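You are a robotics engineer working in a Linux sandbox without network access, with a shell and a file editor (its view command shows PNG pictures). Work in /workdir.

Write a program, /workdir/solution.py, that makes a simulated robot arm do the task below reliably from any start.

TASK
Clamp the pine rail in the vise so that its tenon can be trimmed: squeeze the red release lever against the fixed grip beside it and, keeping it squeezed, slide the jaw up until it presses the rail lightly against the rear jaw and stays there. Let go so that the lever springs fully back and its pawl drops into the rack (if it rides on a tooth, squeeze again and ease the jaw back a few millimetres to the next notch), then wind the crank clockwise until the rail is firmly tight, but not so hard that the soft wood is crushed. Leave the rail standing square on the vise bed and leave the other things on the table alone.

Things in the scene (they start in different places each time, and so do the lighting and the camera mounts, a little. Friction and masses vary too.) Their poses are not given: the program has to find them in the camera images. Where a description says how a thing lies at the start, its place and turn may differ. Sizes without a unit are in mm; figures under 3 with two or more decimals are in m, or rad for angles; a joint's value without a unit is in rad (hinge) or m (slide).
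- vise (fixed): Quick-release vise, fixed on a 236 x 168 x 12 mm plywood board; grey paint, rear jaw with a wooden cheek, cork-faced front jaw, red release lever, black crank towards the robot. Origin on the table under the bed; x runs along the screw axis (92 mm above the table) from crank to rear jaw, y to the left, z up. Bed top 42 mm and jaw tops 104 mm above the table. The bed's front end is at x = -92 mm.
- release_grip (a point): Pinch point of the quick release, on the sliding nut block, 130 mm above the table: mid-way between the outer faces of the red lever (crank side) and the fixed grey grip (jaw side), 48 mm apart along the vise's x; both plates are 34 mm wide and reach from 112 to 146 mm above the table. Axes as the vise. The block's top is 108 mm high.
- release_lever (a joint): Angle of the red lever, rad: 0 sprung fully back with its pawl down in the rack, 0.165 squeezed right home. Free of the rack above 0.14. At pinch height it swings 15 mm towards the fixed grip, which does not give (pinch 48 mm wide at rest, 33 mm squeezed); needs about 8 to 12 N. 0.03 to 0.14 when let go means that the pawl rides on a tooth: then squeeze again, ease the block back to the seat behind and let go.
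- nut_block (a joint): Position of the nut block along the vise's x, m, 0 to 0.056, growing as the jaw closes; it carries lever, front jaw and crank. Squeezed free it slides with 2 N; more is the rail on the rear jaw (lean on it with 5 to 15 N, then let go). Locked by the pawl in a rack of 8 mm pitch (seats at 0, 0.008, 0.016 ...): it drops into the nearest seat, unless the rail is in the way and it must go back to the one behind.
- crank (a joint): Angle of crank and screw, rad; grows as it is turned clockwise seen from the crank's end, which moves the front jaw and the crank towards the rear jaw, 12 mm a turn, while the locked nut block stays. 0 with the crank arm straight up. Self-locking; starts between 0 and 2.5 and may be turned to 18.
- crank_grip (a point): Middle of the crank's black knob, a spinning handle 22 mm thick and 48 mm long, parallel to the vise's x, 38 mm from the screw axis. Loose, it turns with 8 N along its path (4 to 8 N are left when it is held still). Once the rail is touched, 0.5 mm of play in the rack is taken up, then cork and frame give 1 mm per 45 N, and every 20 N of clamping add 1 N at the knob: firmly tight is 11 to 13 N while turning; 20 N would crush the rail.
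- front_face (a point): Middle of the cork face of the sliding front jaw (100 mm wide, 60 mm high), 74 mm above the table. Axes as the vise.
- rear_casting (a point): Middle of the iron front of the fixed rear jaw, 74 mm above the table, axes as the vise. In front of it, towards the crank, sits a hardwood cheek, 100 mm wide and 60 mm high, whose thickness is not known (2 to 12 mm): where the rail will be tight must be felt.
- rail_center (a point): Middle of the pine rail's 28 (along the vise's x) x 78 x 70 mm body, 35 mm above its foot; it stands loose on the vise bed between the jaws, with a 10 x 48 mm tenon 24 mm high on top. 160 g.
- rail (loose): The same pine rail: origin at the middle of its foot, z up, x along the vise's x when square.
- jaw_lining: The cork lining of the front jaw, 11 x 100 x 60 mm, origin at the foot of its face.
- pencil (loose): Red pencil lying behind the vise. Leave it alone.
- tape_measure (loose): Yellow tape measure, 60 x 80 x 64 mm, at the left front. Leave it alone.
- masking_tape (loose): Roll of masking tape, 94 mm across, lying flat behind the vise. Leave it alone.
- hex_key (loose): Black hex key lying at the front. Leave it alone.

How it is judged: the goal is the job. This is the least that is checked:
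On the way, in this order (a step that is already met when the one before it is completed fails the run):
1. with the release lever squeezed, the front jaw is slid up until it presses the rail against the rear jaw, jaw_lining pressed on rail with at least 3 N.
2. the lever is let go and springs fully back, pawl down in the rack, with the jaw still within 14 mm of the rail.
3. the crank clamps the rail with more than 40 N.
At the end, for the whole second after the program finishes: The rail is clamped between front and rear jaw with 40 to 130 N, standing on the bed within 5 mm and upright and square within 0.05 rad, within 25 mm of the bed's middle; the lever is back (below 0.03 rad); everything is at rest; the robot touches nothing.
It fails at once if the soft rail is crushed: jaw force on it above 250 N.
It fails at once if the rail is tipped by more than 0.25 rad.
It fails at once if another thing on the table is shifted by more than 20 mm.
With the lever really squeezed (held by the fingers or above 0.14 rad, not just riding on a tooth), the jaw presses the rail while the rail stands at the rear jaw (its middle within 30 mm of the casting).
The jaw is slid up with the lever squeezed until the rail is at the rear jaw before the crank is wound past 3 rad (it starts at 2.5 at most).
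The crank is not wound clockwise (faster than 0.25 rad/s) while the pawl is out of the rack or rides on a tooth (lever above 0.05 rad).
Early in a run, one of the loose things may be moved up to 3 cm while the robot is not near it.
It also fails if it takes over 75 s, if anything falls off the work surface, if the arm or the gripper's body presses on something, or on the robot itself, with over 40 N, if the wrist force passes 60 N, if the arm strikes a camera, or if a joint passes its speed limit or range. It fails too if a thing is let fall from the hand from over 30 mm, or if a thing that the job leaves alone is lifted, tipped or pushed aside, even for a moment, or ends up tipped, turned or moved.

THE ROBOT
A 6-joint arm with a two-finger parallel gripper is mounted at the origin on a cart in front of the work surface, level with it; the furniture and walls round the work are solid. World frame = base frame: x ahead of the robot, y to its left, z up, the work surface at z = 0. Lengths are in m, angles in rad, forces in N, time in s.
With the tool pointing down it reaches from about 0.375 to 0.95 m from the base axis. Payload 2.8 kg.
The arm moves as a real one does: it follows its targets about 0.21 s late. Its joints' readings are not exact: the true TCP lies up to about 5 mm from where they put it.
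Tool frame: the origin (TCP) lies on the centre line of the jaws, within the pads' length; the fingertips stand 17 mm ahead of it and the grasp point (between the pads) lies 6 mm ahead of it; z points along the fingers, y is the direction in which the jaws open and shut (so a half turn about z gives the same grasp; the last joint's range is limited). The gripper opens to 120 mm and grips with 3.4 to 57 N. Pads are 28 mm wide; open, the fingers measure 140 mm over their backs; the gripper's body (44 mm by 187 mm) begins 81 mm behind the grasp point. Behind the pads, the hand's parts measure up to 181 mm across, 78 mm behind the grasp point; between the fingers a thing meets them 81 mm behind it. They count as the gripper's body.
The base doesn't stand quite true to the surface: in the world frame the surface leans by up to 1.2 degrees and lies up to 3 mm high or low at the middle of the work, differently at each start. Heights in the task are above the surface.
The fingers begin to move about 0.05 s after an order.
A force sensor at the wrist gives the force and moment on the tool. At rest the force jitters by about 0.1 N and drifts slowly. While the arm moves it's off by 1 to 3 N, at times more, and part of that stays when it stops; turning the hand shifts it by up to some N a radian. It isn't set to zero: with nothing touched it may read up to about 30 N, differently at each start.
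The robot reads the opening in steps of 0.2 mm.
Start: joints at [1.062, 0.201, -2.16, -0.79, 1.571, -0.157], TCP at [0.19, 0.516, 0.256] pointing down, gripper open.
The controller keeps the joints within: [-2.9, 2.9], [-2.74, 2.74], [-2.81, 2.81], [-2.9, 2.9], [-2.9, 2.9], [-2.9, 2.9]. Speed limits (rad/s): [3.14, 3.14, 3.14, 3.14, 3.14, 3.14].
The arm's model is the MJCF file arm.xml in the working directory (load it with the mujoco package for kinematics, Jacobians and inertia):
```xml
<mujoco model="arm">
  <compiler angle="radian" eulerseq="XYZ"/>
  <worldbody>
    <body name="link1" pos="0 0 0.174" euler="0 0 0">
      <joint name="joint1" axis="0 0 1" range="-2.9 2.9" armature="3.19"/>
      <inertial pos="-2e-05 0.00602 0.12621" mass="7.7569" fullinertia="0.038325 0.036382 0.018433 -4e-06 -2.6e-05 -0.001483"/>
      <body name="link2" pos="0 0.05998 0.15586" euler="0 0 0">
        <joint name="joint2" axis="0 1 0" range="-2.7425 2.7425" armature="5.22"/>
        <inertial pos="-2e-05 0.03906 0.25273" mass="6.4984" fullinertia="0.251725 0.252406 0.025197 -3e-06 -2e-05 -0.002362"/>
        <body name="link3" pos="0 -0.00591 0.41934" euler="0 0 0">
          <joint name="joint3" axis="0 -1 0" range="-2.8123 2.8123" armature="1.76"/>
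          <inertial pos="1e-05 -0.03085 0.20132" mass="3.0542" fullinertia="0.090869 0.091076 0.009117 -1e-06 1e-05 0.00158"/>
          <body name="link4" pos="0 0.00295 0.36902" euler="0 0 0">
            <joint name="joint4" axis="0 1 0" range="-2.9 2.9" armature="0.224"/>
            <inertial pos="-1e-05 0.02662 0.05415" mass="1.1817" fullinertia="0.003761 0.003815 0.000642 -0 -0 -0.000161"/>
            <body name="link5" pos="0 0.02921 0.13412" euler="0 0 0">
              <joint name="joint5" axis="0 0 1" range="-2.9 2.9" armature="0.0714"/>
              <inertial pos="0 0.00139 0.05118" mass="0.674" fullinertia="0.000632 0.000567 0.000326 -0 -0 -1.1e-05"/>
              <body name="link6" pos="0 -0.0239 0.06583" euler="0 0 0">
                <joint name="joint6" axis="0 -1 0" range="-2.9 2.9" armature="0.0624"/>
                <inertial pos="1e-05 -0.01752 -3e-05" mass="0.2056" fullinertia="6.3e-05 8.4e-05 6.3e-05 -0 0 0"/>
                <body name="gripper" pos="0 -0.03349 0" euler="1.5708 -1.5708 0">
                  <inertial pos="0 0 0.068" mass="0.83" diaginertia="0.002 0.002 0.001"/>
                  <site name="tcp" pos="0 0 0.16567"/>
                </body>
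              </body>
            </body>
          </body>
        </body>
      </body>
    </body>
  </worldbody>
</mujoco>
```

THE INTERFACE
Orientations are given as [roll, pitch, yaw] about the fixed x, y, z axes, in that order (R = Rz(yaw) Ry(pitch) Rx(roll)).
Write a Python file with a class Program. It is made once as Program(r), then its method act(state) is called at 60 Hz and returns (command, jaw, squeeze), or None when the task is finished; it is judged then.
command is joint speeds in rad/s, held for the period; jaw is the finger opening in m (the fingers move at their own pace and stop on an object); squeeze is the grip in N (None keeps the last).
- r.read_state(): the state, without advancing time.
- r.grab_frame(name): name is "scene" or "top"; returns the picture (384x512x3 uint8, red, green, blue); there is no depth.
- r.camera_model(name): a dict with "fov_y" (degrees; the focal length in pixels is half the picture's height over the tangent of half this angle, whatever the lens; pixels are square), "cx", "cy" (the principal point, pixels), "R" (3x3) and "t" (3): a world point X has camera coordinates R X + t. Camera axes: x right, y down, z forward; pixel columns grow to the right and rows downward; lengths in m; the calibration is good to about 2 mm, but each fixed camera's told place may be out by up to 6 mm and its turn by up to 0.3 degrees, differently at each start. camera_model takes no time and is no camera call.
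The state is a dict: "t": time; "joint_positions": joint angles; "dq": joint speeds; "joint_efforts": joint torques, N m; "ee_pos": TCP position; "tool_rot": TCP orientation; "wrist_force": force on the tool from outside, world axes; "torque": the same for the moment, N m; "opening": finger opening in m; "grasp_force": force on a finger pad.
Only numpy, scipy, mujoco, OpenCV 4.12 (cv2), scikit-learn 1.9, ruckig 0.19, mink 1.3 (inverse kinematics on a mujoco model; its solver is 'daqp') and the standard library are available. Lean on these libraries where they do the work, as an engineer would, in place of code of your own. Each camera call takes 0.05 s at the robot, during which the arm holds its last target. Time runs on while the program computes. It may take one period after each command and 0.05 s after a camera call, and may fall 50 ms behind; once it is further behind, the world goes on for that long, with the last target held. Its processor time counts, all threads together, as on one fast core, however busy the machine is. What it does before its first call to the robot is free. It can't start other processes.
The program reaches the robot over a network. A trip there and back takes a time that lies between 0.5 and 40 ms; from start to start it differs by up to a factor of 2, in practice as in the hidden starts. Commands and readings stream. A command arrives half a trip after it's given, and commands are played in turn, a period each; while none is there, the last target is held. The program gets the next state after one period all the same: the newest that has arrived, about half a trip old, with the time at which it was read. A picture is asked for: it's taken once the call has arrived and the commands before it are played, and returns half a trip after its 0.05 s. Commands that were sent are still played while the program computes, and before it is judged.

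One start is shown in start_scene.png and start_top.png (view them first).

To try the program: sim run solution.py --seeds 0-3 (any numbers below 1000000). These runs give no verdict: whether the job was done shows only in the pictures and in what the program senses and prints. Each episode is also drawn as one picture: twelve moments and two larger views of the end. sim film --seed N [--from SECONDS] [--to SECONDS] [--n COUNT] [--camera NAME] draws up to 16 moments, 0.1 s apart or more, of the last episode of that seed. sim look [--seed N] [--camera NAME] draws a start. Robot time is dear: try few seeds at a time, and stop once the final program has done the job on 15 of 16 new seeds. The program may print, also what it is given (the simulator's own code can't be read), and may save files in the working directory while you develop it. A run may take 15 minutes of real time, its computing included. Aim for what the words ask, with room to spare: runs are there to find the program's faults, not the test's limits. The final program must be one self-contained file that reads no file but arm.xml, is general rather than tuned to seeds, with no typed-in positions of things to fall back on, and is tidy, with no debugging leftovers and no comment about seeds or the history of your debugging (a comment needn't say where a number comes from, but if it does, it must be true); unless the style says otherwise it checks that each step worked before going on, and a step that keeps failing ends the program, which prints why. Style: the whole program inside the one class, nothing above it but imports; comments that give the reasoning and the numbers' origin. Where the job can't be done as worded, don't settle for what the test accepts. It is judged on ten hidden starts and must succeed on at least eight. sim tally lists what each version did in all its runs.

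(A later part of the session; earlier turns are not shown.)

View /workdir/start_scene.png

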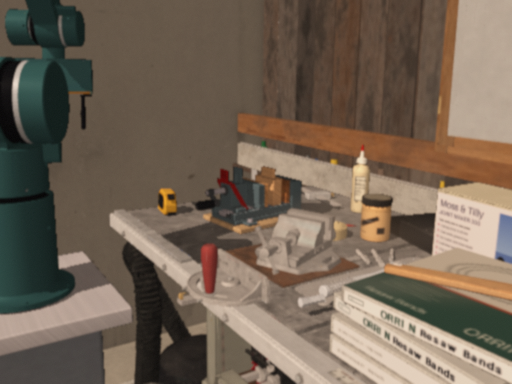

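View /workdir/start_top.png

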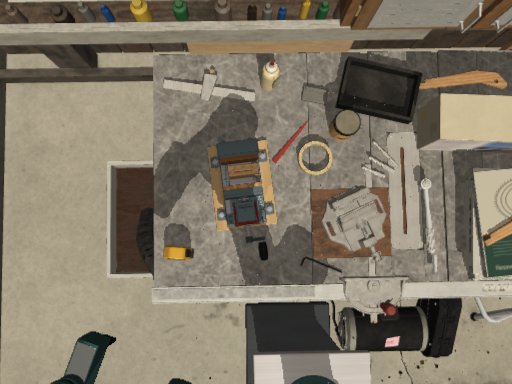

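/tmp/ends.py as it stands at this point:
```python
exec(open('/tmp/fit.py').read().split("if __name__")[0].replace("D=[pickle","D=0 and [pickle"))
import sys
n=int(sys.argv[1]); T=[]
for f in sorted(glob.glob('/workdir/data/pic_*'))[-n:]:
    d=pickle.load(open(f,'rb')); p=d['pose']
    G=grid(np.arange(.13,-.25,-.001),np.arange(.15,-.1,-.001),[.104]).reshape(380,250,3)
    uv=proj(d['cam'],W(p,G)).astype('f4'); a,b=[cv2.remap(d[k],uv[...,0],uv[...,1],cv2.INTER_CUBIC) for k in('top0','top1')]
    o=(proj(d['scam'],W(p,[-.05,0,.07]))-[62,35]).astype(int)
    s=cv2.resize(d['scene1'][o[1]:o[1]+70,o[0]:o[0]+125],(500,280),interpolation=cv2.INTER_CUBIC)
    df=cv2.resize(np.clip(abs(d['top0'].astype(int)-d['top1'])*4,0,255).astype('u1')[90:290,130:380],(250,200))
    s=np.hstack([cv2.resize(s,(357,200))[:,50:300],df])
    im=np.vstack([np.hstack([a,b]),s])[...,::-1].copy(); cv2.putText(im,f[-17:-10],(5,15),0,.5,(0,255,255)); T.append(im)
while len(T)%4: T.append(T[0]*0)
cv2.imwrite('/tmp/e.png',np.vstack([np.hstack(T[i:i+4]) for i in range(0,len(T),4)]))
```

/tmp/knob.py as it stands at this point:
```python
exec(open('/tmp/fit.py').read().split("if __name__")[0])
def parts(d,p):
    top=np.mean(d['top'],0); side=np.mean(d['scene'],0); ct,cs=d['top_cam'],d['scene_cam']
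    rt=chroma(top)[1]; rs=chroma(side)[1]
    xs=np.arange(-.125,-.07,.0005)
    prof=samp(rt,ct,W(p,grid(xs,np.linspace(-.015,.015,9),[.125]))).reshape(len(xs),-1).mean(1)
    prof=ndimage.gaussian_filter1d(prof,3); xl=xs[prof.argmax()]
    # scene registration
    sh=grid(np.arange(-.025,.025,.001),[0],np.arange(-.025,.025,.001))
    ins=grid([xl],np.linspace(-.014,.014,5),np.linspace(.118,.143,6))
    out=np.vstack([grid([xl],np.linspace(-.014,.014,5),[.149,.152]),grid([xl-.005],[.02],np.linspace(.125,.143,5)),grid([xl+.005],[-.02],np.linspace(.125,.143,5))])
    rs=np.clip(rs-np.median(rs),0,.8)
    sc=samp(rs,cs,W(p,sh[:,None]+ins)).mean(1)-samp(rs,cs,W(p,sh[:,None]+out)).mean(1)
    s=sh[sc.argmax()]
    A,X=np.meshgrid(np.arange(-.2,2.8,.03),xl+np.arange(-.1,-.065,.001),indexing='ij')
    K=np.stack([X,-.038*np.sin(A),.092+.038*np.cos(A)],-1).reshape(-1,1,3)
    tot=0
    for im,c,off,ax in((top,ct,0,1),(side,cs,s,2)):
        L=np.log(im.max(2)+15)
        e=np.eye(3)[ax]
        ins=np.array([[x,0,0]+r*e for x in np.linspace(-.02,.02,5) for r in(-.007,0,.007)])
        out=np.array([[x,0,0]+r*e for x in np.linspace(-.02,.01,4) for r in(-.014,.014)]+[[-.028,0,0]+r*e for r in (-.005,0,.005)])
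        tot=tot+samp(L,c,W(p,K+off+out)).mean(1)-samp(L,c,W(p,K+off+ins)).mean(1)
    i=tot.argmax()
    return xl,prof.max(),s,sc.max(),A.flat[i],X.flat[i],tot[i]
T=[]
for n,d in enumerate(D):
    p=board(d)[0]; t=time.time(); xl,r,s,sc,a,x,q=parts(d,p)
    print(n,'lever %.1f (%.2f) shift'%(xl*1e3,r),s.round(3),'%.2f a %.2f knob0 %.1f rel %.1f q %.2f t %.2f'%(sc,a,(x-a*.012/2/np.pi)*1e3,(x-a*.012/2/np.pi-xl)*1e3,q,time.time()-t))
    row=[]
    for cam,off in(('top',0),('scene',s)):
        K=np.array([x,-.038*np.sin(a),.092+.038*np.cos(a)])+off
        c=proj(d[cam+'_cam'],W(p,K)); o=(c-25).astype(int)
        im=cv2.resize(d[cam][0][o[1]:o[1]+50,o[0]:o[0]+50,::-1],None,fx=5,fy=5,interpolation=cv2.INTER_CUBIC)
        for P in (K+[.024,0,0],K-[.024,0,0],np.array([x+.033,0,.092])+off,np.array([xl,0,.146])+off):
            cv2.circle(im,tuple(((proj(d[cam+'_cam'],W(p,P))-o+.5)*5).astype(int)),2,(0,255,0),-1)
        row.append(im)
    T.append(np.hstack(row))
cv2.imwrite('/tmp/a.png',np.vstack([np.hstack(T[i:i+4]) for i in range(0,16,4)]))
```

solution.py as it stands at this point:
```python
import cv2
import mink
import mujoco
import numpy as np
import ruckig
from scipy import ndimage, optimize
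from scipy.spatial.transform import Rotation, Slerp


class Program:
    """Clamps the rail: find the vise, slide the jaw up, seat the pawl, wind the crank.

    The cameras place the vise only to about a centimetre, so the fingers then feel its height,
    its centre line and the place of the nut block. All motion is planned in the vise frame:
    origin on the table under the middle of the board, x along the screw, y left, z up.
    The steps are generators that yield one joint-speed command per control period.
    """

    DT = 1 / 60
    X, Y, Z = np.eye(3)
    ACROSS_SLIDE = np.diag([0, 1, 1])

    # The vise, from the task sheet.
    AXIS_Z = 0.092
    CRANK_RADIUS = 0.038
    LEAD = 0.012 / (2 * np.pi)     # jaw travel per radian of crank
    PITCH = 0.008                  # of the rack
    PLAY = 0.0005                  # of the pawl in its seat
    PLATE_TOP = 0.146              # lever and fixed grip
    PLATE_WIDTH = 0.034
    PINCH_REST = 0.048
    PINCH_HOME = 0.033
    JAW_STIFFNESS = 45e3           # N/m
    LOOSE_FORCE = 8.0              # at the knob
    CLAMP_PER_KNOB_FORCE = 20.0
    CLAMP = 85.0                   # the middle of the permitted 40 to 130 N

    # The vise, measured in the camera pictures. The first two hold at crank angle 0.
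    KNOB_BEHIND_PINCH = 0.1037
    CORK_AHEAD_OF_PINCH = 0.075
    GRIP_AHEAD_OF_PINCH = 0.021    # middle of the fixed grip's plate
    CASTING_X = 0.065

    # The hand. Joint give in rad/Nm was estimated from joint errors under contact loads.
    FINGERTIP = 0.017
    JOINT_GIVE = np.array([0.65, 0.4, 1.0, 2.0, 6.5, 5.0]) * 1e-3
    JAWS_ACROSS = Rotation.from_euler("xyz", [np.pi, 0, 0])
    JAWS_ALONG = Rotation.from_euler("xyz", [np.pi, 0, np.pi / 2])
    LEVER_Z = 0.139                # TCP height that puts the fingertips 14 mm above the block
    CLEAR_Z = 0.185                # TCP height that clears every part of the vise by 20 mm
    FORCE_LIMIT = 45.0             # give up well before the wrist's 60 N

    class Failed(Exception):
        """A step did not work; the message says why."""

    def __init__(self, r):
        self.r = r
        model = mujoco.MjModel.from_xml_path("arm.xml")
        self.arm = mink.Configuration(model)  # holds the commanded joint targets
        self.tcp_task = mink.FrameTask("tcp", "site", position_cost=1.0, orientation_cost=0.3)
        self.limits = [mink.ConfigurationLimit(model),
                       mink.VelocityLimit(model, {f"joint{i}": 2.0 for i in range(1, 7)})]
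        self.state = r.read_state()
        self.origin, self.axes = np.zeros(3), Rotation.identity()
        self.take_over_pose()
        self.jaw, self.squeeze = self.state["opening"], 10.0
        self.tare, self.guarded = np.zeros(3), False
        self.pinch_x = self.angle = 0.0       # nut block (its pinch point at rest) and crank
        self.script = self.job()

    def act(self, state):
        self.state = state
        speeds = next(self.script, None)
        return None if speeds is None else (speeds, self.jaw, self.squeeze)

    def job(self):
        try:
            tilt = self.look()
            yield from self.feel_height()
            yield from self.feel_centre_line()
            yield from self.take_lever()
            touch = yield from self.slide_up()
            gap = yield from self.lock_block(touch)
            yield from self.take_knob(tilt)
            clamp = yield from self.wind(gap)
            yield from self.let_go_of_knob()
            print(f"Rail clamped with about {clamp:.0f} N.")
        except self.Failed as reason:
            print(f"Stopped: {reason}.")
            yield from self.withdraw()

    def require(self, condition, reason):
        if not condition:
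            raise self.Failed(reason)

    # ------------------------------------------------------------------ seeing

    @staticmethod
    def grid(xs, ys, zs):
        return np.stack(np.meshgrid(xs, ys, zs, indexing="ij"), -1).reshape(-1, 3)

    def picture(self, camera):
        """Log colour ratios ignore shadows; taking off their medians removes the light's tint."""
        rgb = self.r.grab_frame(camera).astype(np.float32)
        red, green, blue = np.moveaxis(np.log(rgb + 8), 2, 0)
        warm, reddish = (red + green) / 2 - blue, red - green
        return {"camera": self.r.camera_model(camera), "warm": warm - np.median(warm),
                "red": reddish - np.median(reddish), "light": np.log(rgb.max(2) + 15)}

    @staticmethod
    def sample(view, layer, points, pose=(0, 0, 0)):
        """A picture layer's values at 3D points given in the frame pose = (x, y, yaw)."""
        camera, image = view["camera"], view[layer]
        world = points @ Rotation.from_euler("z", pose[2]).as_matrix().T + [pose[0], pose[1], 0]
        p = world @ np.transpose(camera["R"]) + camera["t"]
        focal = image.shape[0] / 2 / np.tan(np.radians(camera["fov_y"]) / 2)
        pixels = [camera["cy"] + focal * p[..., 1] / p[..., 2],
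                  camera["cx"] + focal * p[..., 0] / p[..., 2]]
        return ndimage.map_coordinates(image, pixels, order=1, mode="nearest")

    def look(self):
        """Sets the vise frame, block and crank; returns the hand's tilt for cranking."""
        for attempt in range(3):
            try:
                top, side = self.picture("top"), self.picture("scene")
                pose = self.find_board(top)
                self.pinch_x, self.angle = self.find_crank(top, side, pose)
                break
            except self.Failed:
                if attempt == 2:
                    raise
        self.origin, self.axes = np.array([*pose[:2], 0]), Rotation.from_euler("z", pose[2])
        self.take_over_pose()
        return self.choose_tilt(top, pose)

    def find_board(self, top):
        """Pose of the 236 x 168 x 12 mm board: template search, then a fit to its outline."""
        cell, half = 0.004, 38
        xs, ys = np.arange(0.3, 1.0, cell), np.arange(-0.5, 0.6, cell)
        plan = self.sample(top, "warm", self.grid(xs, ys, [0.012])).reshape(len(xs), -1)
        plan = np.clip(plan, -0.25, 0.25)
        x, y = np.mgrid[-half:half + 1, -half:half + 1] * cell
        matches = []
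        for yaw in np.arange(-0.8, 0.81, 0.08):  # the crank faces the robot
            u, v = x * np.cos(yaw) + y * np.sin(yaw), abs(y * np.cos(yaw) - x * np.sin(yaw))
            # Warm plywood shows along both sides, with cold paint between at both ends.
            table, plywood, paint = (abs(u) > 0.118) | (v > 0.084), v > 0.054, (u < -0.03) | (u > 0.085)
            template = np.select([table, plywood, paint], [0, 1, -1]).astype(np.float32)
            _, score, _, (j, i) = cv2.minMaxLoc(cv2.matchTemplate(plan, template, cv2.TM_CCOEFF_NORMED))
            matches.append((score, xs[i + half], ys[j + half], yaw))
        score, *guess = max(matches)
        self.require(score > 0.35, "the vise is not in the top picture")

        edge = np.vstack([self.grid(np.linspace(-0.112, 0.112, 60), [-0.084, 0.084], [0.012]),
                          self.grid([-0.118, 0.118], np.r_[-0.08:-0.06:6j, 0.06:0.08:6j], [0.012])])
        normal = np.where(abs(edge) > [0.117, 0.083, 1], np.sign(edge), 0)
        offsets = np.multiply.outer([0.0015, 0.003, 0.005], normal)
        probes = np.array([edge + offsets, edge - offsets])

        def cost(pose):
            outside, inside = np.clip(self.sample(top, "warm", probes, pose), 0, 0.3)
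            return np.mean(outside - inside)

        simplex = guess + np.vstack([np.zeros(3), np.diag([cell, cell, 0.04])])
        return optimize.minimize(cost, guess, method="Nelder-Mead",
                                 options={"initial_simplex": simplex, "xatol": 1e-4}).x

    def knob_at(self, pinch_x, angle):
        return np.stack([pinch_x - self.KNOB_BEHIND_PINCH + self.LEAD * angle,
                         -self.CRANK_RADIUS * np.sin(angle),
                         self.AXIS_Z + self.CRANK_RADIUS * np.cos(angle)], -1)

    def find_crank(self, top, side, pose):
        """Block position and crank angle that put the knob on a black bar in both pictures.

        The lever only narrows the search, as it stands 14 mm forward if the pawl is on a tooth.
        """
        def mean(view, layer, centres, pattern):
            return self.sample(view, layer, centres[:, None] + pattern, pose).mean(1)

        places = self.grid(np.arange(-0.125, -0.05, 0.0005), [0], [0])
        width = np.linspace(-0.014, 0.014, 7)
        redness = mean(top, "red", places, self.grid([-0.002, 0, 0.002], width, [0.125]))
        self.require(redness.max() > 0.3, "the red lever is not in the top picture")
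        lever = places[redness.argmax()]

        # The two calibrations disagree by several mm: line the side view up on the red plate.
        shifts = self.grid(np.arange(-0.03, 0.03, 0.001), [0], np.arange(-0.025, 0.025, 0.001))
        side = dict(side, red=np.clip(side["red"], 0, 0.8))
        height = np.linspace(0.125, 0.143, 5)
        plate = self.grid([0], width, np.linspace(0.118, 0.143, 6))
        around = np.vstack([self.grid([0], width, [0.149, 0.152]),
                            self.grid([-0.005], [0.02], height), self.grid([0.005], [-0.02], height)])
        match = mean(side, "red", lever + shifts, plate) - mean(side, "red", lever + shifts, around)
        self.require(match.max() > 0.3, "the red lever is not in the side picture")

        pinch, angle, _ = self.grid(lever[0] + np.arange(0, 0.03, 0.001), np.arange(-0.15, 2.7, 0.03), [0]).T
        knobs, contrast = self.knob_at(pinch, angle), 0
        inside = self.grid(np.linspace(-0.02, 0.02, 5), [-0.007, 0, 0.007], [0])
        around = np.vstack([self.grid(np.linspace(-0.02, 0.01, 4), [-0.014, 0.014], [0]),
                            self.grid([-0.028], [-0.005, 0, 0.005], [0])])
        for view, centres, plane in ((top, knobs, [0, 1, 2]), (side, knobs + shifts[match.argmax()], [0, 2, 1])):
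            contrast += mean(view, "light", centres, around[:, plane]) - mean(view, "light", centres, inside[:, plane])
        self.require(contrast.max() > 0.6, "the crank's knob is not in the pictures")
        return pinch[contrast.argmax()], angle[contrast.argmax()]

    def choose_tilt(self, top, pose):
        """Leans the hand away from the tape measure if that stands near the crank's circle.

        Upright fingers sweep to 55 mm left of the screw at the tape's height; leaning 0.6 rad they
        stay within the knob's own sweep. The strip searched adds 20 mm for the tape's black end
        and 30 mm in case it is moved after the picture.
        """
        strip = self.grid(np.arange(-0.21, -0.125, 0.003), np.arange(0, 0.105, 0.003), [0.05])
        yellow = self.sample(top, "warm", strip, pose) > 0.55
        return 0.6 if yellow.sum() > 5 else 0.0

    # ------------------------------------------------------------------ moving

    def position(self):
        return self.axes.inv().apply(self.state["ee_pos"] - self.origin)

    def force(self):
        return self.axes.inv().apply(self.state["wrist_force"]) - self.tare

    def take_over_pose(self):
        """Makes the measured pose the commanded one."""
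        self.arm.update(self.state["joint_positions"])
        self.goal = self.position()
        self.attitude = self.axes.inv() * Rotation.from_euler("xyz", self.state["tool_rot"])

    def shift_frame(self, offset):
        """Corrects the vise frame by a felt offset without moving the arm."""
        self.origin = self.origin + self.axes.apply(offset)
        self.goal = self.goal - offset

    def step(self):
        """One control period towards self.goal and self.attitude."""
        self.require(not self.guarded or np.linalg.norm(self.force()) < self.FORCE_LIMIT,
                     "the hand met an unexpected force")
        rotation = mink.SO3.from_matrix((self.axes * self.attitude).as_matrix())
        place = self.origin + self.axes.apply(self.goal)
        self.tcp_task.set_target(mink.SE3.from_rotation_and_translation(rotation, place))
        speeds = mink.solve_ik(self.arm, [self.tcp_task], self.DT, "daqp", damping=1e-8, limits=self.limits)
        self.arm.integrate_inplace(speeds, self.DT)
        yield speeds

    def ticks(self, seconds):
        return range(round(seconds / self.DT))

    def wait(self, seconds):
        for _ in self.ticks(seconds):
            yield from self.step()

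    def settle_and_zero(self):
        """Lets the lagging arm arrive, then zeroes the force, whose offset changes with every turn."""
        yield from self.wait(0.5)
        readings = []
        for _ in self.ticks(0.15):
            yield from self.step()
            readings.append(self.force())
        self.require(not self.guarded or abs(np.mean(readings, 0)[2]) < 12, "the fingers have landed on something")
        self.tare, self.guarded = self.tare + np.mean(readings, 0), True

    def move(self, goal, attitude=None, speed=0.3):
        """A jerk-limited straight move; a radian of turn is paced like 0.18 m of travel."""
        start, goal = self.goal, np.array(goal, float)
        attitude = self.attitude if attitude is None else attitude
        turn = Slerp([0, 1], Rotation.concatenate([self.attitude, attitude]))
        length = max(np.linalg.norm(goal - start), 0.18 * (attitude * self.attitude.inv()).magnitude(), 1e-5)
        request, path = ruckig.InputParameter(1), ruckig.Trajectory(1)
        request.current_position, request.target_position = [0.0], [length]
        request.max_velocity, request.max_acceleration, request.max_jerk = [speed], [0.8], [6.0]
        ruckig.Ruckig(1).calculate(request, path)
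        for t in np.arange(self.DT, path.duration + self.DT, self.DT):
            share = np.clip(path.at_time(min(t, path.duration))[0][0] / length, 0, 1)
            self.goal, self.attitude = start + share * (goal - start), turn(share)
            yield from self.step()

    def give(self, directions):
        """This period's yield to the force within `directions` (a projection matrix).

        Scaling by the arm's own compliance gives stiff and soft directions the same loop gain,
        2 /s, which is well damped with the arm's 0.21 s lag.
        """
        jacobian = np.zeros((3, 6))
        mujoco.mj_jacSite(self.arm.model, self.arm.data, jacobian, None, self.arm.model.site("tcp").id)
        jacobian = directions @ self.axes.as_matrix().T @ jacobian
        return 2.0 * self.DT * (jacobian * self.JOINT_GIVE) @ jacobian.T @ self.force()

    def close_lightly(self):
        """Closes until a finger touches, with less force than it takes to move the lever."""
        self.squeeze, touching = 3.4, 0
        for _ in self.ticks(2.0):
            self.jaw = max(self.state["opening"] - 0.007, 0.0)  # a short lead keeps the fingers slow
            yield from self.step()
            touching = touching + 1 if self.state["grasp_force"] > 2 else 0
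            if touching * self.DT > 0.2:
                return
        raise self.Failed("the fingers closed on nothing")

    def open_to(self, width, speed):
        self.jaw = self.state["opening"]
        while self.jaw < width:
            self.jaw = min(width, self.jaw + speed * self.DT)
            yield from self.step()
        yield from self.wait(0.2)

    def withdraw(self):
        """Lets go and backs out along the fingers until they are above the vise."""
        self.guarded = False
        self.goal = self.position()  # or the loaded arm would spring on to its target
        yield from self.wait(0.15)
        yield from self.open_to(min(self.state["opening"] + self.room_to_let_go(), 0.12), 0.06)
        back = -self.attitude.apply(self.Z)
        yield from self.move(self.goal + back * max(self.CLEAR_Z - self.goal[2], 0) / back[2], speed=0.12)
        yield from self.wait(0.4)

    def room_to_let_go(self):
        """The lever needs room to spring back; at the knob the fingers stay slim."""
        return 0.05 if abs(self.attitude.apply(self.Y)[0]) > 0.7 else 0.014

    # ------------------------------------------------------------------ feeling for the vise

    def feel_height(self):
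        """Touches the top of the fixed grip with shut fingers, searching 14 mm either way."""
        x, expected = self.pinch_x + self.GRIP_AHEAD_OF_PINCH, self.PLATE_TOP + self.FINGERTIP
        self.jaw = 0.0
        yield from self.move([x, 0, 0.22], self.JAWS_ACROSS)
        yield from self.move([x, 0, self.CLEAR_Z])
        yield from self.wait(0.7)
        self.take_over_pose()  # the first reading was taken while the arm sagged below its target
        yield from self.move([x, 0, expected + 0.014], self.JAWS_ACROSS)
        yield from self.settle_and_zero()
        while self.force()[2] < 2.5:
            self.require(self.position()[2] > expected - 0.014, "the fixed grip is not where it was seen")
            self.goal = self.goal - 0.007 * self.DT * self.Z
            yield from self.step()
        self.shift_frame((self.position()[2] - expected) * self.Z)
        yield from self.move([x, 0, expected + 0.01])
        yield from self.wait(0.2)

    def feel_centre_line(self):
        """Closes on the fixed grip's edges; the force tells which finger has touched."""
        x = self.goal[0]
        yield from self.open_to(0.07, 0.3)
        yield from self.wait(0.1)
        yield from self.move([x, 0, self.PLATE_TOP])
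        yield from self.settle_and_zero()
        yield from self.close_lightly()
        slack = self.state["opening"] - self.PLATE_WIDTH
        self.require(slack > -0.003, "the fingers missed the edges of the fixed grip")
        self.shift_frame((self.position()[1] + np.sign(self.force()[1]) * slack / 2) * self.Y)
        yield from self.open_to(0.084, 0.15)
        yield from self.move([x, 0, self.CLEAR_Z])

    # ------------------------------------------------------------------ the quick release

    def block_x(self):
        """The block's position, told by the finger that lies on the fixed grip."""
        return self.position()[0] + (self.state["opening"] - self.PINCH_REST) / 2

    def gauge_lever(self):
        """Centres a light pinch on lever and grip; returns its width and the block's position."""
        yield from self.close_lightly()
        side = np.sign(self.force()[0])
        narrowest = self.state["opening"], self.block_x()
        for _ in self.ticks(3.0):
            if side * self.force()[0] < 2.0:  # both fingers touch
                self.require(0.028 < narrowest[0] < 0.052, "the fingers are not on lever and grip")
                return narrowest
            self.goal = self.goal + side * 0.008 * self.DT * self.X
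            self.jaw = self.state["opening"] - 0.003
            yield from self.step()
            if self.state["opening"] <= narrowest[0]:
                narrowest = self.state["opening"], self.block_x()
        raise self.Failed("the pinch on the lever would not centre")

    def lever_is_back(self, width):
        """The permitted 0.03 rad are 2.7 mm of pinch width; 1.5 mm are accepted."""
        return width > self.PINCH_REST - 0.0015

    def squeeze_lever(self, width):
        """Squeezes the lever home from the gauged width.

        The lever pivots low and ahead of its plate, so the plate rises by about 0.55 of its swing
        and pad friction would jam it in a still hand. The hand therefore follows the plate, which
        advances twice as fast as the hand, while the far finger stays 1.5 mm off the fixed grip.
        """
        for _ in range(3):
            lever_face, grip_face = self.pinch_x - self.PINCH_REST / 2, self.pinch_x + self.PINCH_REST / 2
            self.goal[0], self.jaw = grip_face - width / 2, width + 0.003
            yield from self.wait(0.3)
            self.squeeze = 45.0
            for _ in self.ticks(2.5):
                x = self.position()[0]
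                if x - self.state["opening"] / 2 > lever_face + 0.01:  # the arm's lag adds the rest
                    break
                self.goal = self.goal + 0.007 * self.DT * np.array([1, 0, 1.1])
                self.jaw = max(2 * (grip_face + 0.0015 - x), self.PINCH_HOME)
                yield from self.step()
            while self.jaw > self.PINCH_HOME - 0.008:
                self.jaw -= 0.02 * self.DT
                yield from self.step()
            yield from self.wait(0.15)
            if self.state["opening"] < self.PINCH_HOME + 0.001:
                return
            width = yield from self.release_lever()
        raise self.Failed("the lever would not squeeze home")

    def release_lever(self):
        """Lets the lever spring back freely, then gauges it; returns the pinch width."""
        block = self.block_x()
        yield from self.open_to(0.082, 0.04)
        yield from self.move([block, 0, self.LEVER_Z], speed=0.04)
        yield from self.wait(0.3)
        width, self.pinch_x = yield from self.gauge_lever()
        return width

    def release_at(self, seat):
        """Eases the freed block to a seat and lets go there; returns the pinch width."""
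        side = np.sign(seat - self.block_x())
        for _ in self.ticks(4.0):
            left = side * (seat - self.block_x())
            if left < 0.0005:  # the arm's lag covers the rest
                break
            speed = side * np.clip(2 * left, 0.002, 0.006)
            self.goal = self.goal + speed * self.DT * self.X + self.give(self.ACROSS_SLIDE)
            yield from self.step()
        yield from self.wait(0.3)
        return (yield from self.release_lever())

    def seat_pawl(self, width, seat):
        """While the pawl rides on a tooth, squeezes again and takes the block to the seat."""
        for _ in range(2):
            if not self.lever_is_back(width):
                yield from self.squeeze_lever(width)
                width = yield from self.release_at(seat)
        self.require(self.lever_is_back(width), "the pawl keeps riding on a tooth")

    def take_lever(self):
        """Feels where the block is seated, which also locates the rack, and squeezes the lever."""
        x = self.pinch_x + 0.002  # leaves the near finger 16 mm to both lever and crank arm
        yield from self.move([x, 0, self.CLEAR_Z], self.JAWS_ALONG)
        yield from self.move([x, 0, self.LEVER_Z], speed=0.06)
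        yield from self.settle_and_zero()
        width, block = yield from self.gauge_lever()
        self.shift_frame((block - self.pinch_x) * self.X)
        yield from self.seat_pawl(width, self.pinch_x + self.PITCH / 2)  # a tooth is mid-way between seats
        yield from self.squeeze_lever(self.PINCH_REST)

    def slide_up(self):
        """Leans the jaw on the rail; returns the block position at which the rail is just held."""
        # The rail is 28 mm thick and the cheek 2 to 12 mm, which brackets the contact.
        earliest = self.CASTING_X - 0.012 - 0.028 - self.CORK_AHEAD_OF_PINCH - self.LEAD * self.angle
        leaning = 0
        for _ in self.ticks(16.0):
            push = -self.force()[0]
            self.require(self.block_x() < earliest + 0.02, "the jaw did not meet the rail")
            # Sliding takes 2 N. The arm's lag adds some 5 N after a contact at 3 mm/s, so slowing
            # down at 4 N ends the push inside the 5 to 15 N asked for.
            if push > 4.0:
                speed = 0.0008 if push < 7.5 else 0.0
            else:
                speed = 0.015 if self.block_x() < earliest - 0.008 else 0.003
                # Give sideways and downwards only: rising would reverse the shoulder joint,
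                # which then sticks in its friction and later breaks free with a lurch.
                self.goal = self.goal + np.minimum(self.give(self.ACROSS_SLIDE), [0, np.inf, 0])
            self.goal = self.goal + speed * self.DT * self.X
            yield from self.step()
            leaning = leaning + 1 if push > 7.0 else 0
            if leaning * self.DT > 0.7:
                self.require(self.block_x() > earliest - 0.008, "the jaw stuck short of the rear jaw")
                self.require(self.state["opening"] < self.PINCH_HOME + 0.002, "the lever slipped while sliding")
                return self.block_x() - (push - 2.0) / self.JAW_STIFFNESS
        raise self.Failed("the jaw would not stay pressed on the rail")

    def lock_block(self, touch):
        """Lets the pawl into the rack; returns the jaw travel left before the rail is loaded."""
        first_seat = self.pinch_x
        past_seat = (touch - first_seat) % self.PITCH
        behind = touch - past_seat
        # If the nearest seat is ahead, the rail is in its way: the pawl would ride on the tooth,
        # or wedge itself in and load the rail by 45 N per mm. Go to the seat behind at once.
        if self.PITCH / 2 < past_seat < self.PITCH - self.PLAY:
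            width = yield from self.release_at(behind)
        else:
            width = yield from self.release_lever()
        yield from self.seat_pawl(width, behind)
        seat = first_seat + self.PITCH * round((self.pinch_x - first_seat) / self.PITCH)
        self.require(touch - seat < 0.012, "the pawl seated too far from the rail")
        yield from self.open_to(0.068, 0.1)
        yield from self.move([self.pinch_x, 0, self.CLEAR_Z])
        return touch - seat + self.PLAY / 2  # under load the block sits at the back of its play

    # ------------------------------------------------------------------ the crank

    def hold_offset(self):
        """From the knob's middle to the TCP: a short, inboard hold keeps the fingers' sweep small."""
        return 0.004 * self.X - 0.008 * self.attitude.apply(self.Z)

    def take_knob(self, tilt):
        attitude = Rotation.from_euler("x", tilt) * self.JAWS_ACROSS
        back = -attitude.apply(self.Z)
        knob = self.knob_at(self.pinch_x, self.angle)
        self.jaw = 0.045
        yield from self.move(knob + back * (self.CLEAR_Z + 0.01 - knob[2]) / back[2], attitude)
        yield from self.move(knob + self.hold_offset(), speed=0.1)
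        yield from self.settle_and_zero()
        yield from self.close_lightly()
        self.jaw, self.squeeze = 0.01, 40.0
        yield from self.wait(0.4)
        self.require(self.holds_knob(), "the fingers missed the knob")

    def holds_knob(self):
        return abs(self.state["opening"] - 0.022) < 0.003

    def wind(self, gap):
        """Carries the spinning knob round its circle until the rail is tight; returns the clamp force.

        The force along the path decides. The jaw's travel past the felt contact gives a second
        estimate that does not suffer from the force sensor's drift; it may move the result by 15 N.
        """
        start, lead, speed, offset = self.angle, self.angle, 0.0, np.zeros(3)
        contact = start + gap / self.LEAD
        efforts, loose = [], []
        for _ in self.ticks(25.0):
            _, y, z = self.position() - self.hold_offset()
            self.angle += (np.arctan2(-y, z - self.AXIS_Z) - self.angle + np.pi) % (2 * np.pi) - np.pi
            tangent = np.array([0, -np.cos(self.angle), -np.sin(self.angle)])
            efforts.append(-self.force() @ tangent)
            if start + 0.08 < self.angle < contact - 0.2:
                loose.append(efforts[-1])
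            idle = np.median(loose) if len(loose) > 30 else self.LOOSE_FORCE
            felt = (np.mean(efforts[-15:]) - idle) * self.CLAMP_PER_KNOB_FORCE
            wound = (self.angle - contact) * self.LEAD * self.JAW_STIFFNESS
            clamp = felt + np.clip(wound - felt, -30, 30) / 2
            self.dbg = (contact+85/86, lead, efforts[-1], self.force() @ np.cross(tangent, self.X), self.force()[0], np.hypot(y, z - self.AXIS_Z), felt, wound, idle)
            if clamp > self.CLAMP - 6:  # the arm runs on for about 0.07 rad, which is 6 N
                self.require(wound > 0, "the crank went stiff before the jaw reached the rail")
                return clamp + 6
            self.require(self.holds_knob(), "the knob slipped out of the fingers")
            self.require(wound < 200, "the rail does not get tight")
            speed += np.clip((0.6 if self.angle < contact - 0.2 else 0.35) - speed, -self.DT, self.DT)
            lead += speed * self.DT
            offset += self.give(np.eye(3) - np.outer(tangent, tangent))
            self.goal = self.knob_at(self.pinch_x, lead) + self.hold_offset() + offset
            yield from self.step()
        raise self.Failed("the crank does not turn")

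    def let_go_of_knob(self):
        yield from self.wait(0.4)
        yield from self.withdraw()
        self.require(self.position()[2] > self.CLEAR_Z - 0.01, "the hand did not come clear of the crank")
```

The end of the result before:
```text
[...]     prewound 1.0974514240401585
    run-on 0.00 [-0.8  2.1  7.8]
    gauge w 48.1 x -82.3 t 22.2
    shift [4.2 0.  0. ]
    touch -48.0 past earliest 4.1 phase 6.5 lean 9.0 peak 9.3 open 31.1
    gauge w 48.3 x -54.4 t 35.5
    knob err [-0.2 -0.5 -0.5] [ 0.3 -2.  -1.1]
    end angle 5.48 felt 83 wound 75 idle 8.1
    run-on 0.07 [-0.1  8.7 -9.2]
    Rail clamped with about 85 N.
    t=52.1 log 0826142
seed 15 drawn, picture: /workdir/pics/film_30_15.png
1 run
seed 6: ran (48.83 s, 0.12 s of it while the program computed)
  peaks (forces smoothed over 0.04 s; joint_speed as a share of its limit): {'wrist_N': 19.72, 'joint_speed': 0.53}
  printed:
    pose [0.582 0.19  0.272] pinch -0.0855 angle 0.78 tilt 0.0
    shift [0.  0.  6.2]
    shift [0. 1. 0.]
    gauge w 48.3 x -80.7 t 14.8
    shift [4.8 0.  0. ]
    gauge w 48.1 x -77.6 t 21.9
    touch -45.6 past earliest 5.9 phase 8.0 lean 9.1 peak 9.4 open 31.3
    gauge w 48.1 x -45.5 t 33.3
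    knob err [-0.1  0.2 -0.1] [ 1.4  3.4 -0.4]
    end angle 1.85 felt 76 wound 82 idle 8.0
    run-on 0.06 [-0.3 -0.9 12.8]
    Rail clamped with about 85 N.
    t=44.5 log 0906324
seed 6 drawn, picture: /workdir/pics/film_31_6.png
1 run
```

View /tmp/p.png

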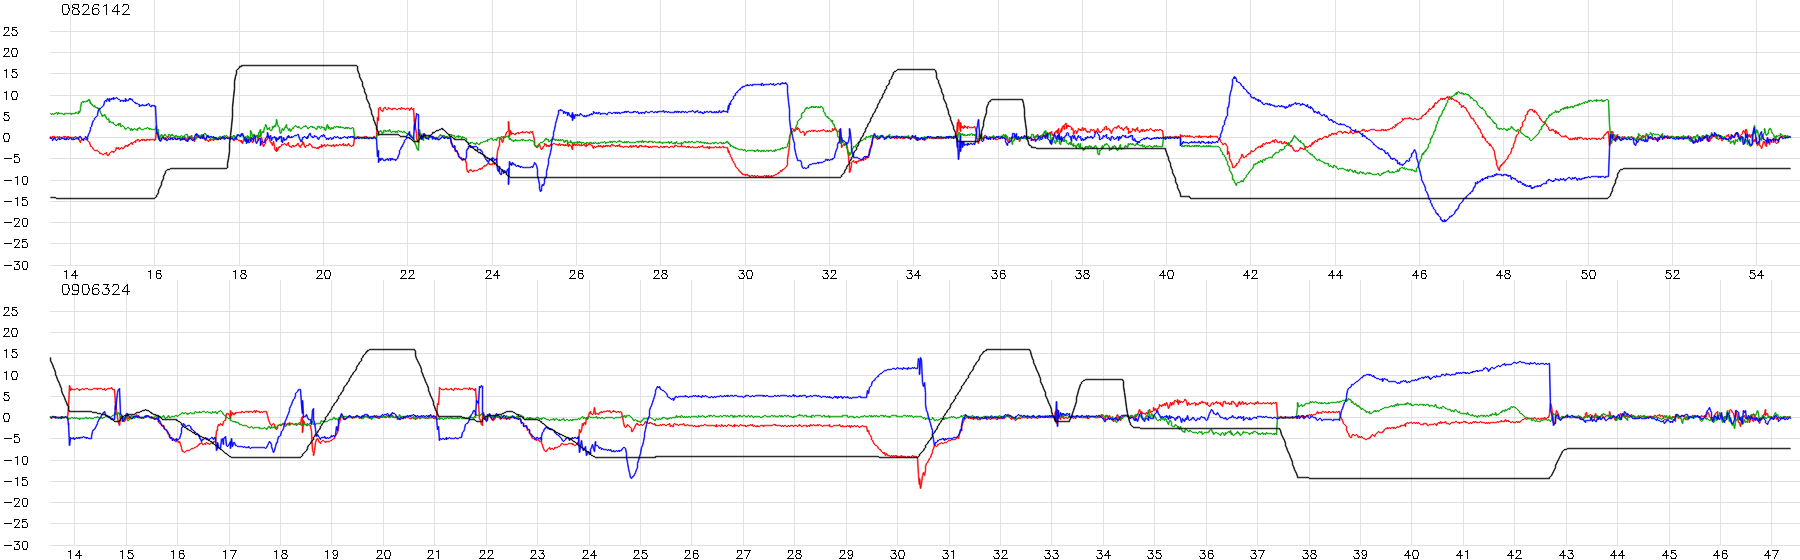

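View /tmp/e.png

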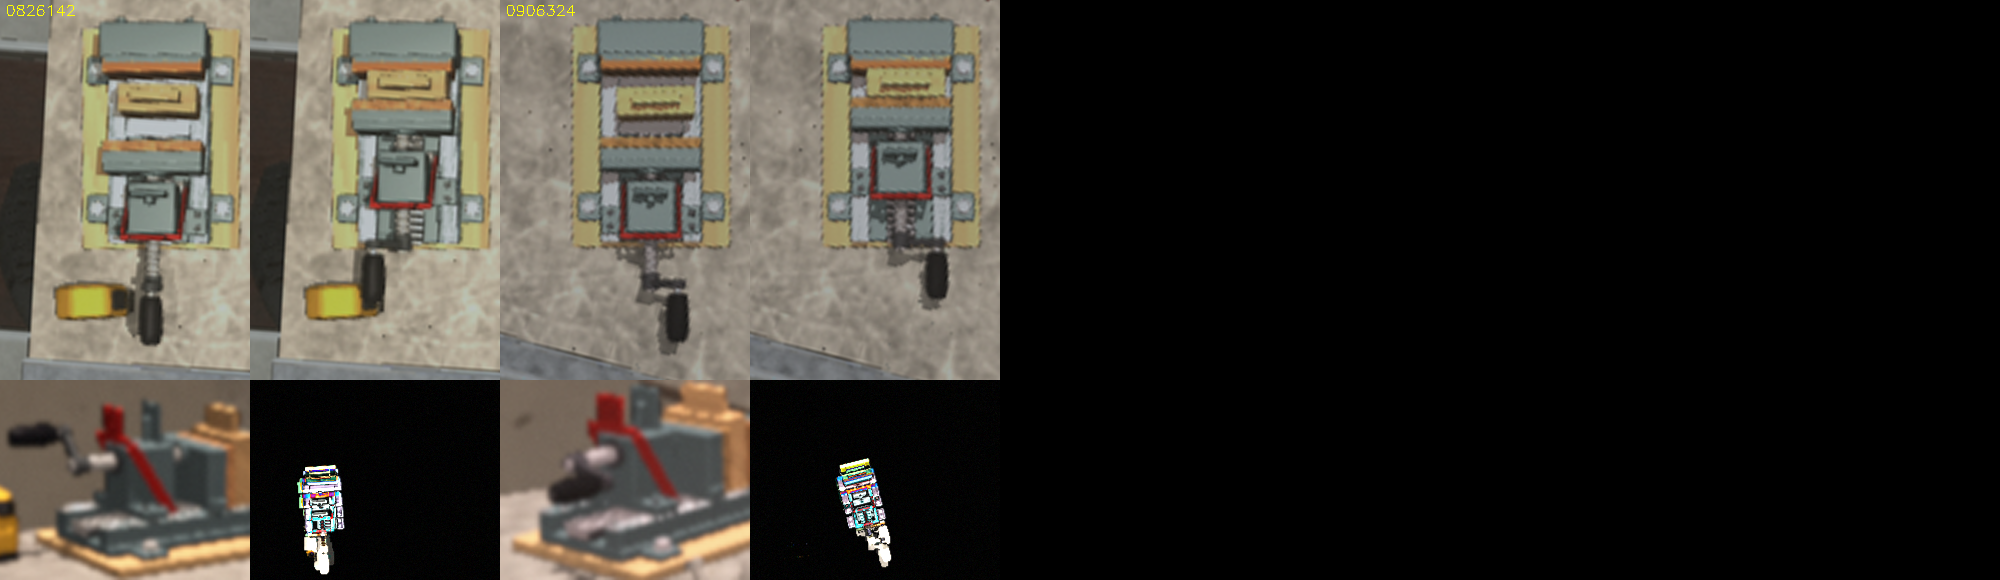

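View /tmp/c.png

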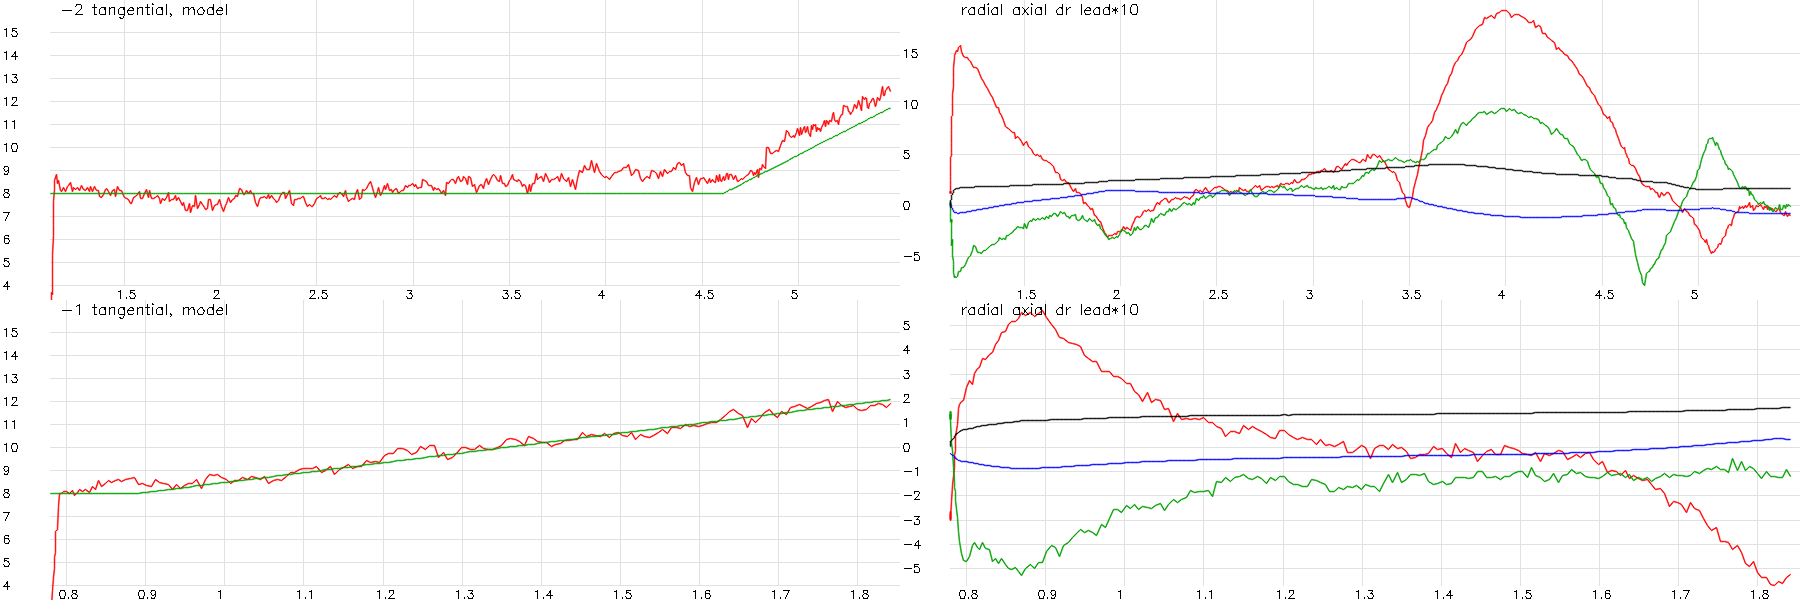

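```bash
cd /workdir; sim film --seed 15 --from 45.2 --to 48.2 --n 12 --camera scene; python - <<'E'
import pickle,glob,cv2,numpy as np
d=pickle.load(open(sorted(glob.glob('data/pic_*'))[-2],'rb'))
T=[]
for k,(y,x) in (('top',(225,160)),('scene',(170,125))):
    a,b=d[k+'0'][y:y+60,x:x+60],d[k+'1'][y:y+60,x:x+60]
    T.append(np.hstack([a,b,np.clip(abs(a.astype(int)-b)*5,0,255).astype('u1')]))
cv2.imwrite('/tmp/a.png',cv2.resize(np.vstack(T)[...,::-1],None,fx=7,fy=7,interpolation=0))
src=open('solution.py').read().replace('self.require(score > 0.35','self.score=score; self.require(score > 0.35').replace('self.require(contrast.max()','self.c=(redness.max(),match.max(),contrast.max()); self.require(contrast.max()')
ns={};exec(src,ns);P=ns['Program'];p=P.__new__(P)
class R:
    def grab_frame(s,n): return s.im[n]
    def camera_model(s,n): return s.cam[n]
p.r=r=R(); G=[pickle.load(open(f,'rb')) for f in sorted(glob.glob('data/g_*'))]
r.cam={'top':G[0]['top_cam']}; out=[]
for f in ['start_top.png']+['pics/look_%d.png'%i for i in range(5,45)]:
    r.im={'top':cv2.imread(f)[...,::-1]}; t=p.picture('top'); pose=p.find_board(t); out.append((p.score,pose[2],p.choose_tilt(t,pose)))
out=np.array(out); print(out.min(0),out.max(0),(out[:,2]>0).sum())
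for g in G:
    r.cam={n:g[n+'_cam'] for n in('top','scene')}; r.im={n:g[n][0] for n in r.cam}
    t,s=p.picture('top'),p.picture('scene'); pose=p.find_board(t); p.find_crank(t,s,pose); print(np.round(p.c,2),pose[1].round(3),p.choose_tilt(t,pose))
E
ls -t pics | head -1
```

View /tmp/a.png

```text
picture: /workdir/pics/part_0_15.png
[0.51131415 0.05279398 0.        ] [0.62446833 0.39004233 0.6       ] 12
[1.18 0.75 2.19] 0.28 0.0
[1.15 0.73 1.91] 0.21 0.0
[1.11 0.75 2.18] 0.2 0.0
[1.17 0.73 2.37] 0.31 0.6
[1.29 0.75 2.79] 0.146 0.0
[1.35 0.75 2.13] 0.212 0.0
[0.83 0.75 1.83] 0.19 0.0
[1.23 0.72 2.04] 0.264 0.6
[1.21 0.75 2.25] 0.236 0.0
[1.27 0.75 2.15] 0.201 0.0
[0.8  0.73 1.55] 0.218 0.0
[1.16 0.76 2.1 ] 0.227 0.0
[1.17 0.63 2.24] 0.183 0.0
[0.8  0.75 2.05] 0.23 0.0
[1.1  0.74 2.16] 0.294 0.6
[0.83 0.73 1.82] 0.305 0.6
part_0_15.png
```

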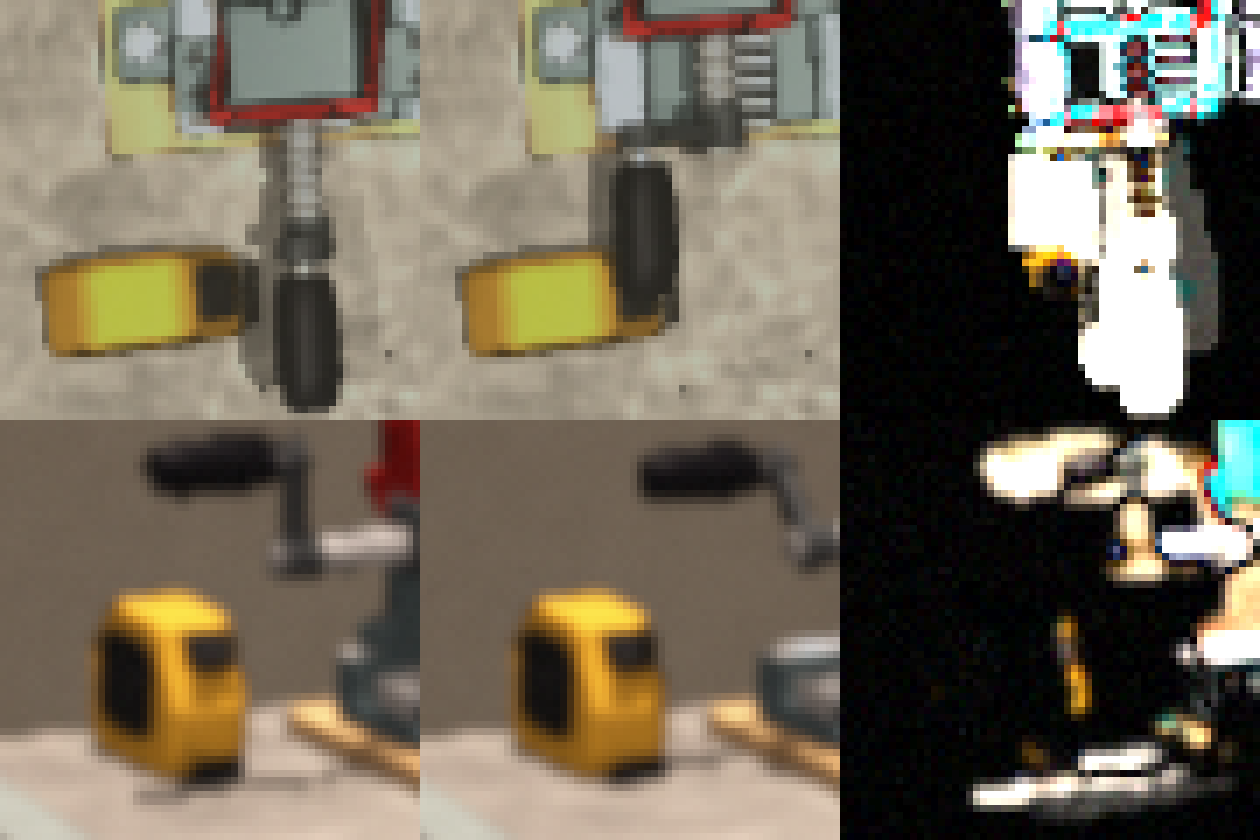

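View /workdir/pics/part_0_15.png

```bash
cd /workdir; python - <<'E'
s=open('solution.py').read()
def rep(a,b):
    global s
    assert s.count(a)==1,a; s=s.replace(a,b)
s=''.join(l for l in s.splitlines(True) if 'self.dbg' not in l)
rep('''            clamp = yield from self.wind(gap)
            yield from self.let_go_of_knob()
            print(f"Rail clamped with about {clamp:.0f} N.")
''','''            felt, wound = yield from self.wind(gap)
            yield from self.let_go_of_knob()
            print(f"Rail clamped: {felt:.0f} N by the force on the knob, {wound:.0f} N by the jaw's travel.")
''')
rep('''        """Carries the spinning knob round its circle until the rail is tight; returns the clamp force.

        The force along the path decides. The jaw's travel past the felt contact gives a second
        estimate that does not suffer from the force sensor's drift; it may move the result by 15 N.
        """
''','''        """Carries the spinning knob round its circle until the rail is tight.

        The force along the path decides. The jaw's travel past the felt contact gives a second
        estimate of the clamping, free of the sensor's drift, that may correct the first by 15 N.
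        Returns both estimates.
        """
        run_on = 6.0  # N: the lagging arm turns another 0.07 rad after the order to stop
''')
rep('''            if clamp > self.CLAMP - 6:  # the arm runs on for about 0.07 rad, which is 6 N
''','''            if clamp + run_on > self.CLAMP:
''')
rep("return clamp + 6","return felt + run_on, wound + run_on")
rep('''            felt = (np.mean(efforts[-15:]) - idle) * self.CLAMP_PER_KNOB_FORCE
''','''            felt = (np.mean(efforts[-15:]) - idle) * self.CLAMP_PER_KNOB_FORCE  # over 0.25 s
''')
rep('''        yield from self.open_to(min(self.state["opening"] + self.room_to_let_go(), 0.12), 0.06)
''','''        at_lever = abs(self.attitude.apply(self.Y)[0]) > 0.7
        room = 0.05 if at_lever else 0.014  # the lever must spring back; by the knob, stay slim
        yield from self.open_to(min(self.state["opening"] + room, 0.12), 0.06)
''')
i=s.index("    def room_to_let_go"); j=s.index("    # ----",i); s=s[:i]+s[j:]
rep('''        Upright fingers sweep to 55 mm left of the screw at the tape's height; leaning 0.6 rad they
        stay within the knob's own sweep. The strip searched adds 20 mm for the tape's black end
        and 30 mm in case it is moved after the picture.
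''','''        Upright fingers sweep to about 55 mm left of the screw at the tape's height; leaning 0.6 rad
        they reach hardly further than the knob's own 40 mm. The strip searched adds 20 mm for the
        tape's black end and 30 mm in case it is moved after the picture.
''')
rep('''    # The vise, measured in the camera pictures. The first two hold at crank angle 0.''','''    # The vise, measured in the camera pictures; the first two hold at crank angle 0.''')
rep("    CASTING_X = 0.065\n","    CASTING_X = 0.065              # front of the rear jaw's iron, checked against felt contacts\n")
rep('''        self.require(not self.guarded or abs(np.mean(readings, 0)[2]) < 12, "the fingers have landed on something")
        self.tare, self.guarded = self.tare + np.mean(readings, 0), True
''','''        change = np.mean(readings, 0)
        self.require(not self.guarded or abs(change[2]) < 12, "the fingers have landed on something")
        self.tare, self.guarded = self.tare + change, True
''')
rep("    def take_knob(self, tilt):\n",'    def take_knob(self, tilt):\n        """Grips the knob from above; as it spins, the hand can keep this attitude all the way round."""\n')
rep("    def let_go_of_knob(self):\n",'    def let_go_of_knob(self):\n        """The screw is self-locking, so the clamping stays when the hand leaves."""\n')
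open('solution.py','w').write(s)
E
awk 'length>120' solution.py; sim run solution.py --seeds 2000-2003
```

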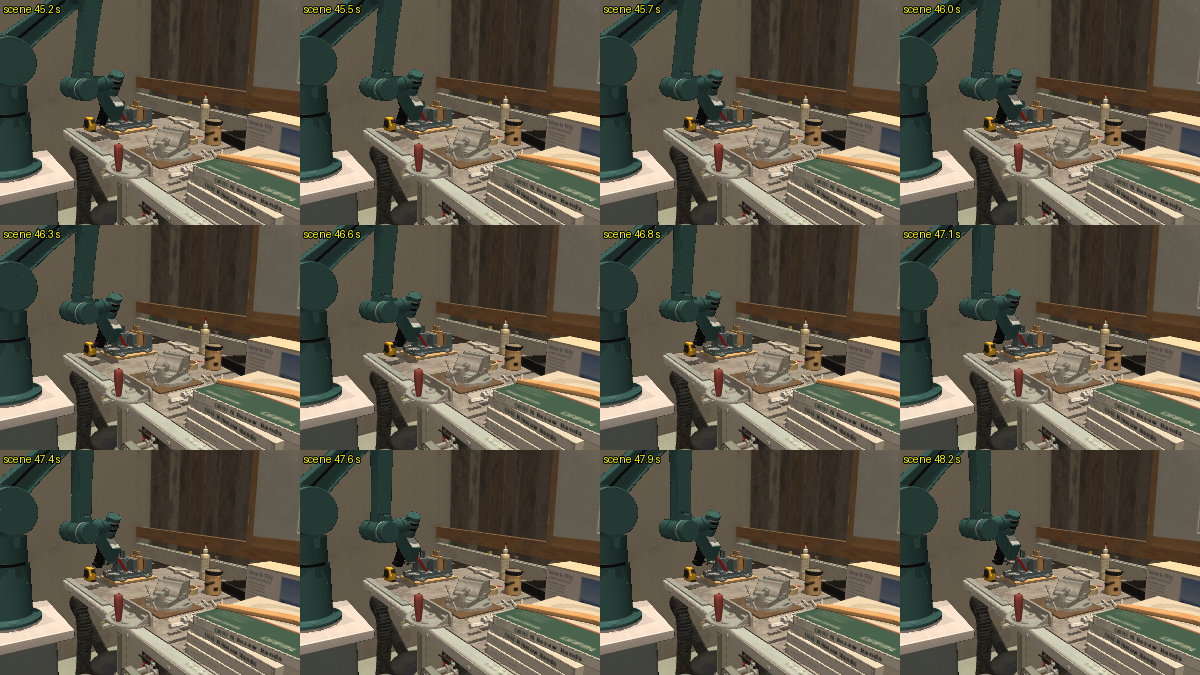

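```text
seed 2000: ran (40.83 s, 0.07 s of it while the program computed)
  peaks (forces smoothed over 0.04 s; joint_speed as a share of its limit): {'wrist_N': 20.33, 'joint_speed': 0.53}
  printed:
    Rail clamped: 70 N by the force on the knob, 109 N by the jaw's travel.
seed 2001: ran (46.78 s, 0.07 s of it while the program computed)
  peaks (forces smoothed over 0.04 s; joint_speed as a share of its limit): {'wrist_N': 20.8, 'joint_speed': 0.53}
  printed:
    Rail clamped: 77 N by the force on the knob, 93 N by the jaw's travel.
seed 2002: ran (42.65 s, 0.07 s of it while the program computed)
  peaks (forces smoothed over 0.04 s; joint_speed as a share of its limit): {'wrist_N': 20.1, 'joint_speed': 0.53}
  printed:
    Rail clamped: 85 N by the force on the knob, 85 N by the jaw's travel.
seed 2003: ran (44.42 s, 0.07 s of it while the program computed)
  peaks (forces smoothed over 0.04 s; joint_speed as a share of its limit): {'wrist_N': 18.25, 'joint_speed': 0.53}
  printed:
    Rail clamped: 92 N by the force on the knob, 80 N by the jaw's travel.
seed 2000 drawn, picture: /workdir/pics/film_35_2000.png
seed 2001 drawn, picture: /workdir/pics/film_35_2001.png
seed 2002 drawn, picture: /workdir/pics/film_35_2002.png
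seed 2003 drawn, picture: /workdir/pics/film_35_2003.png
4 run
```

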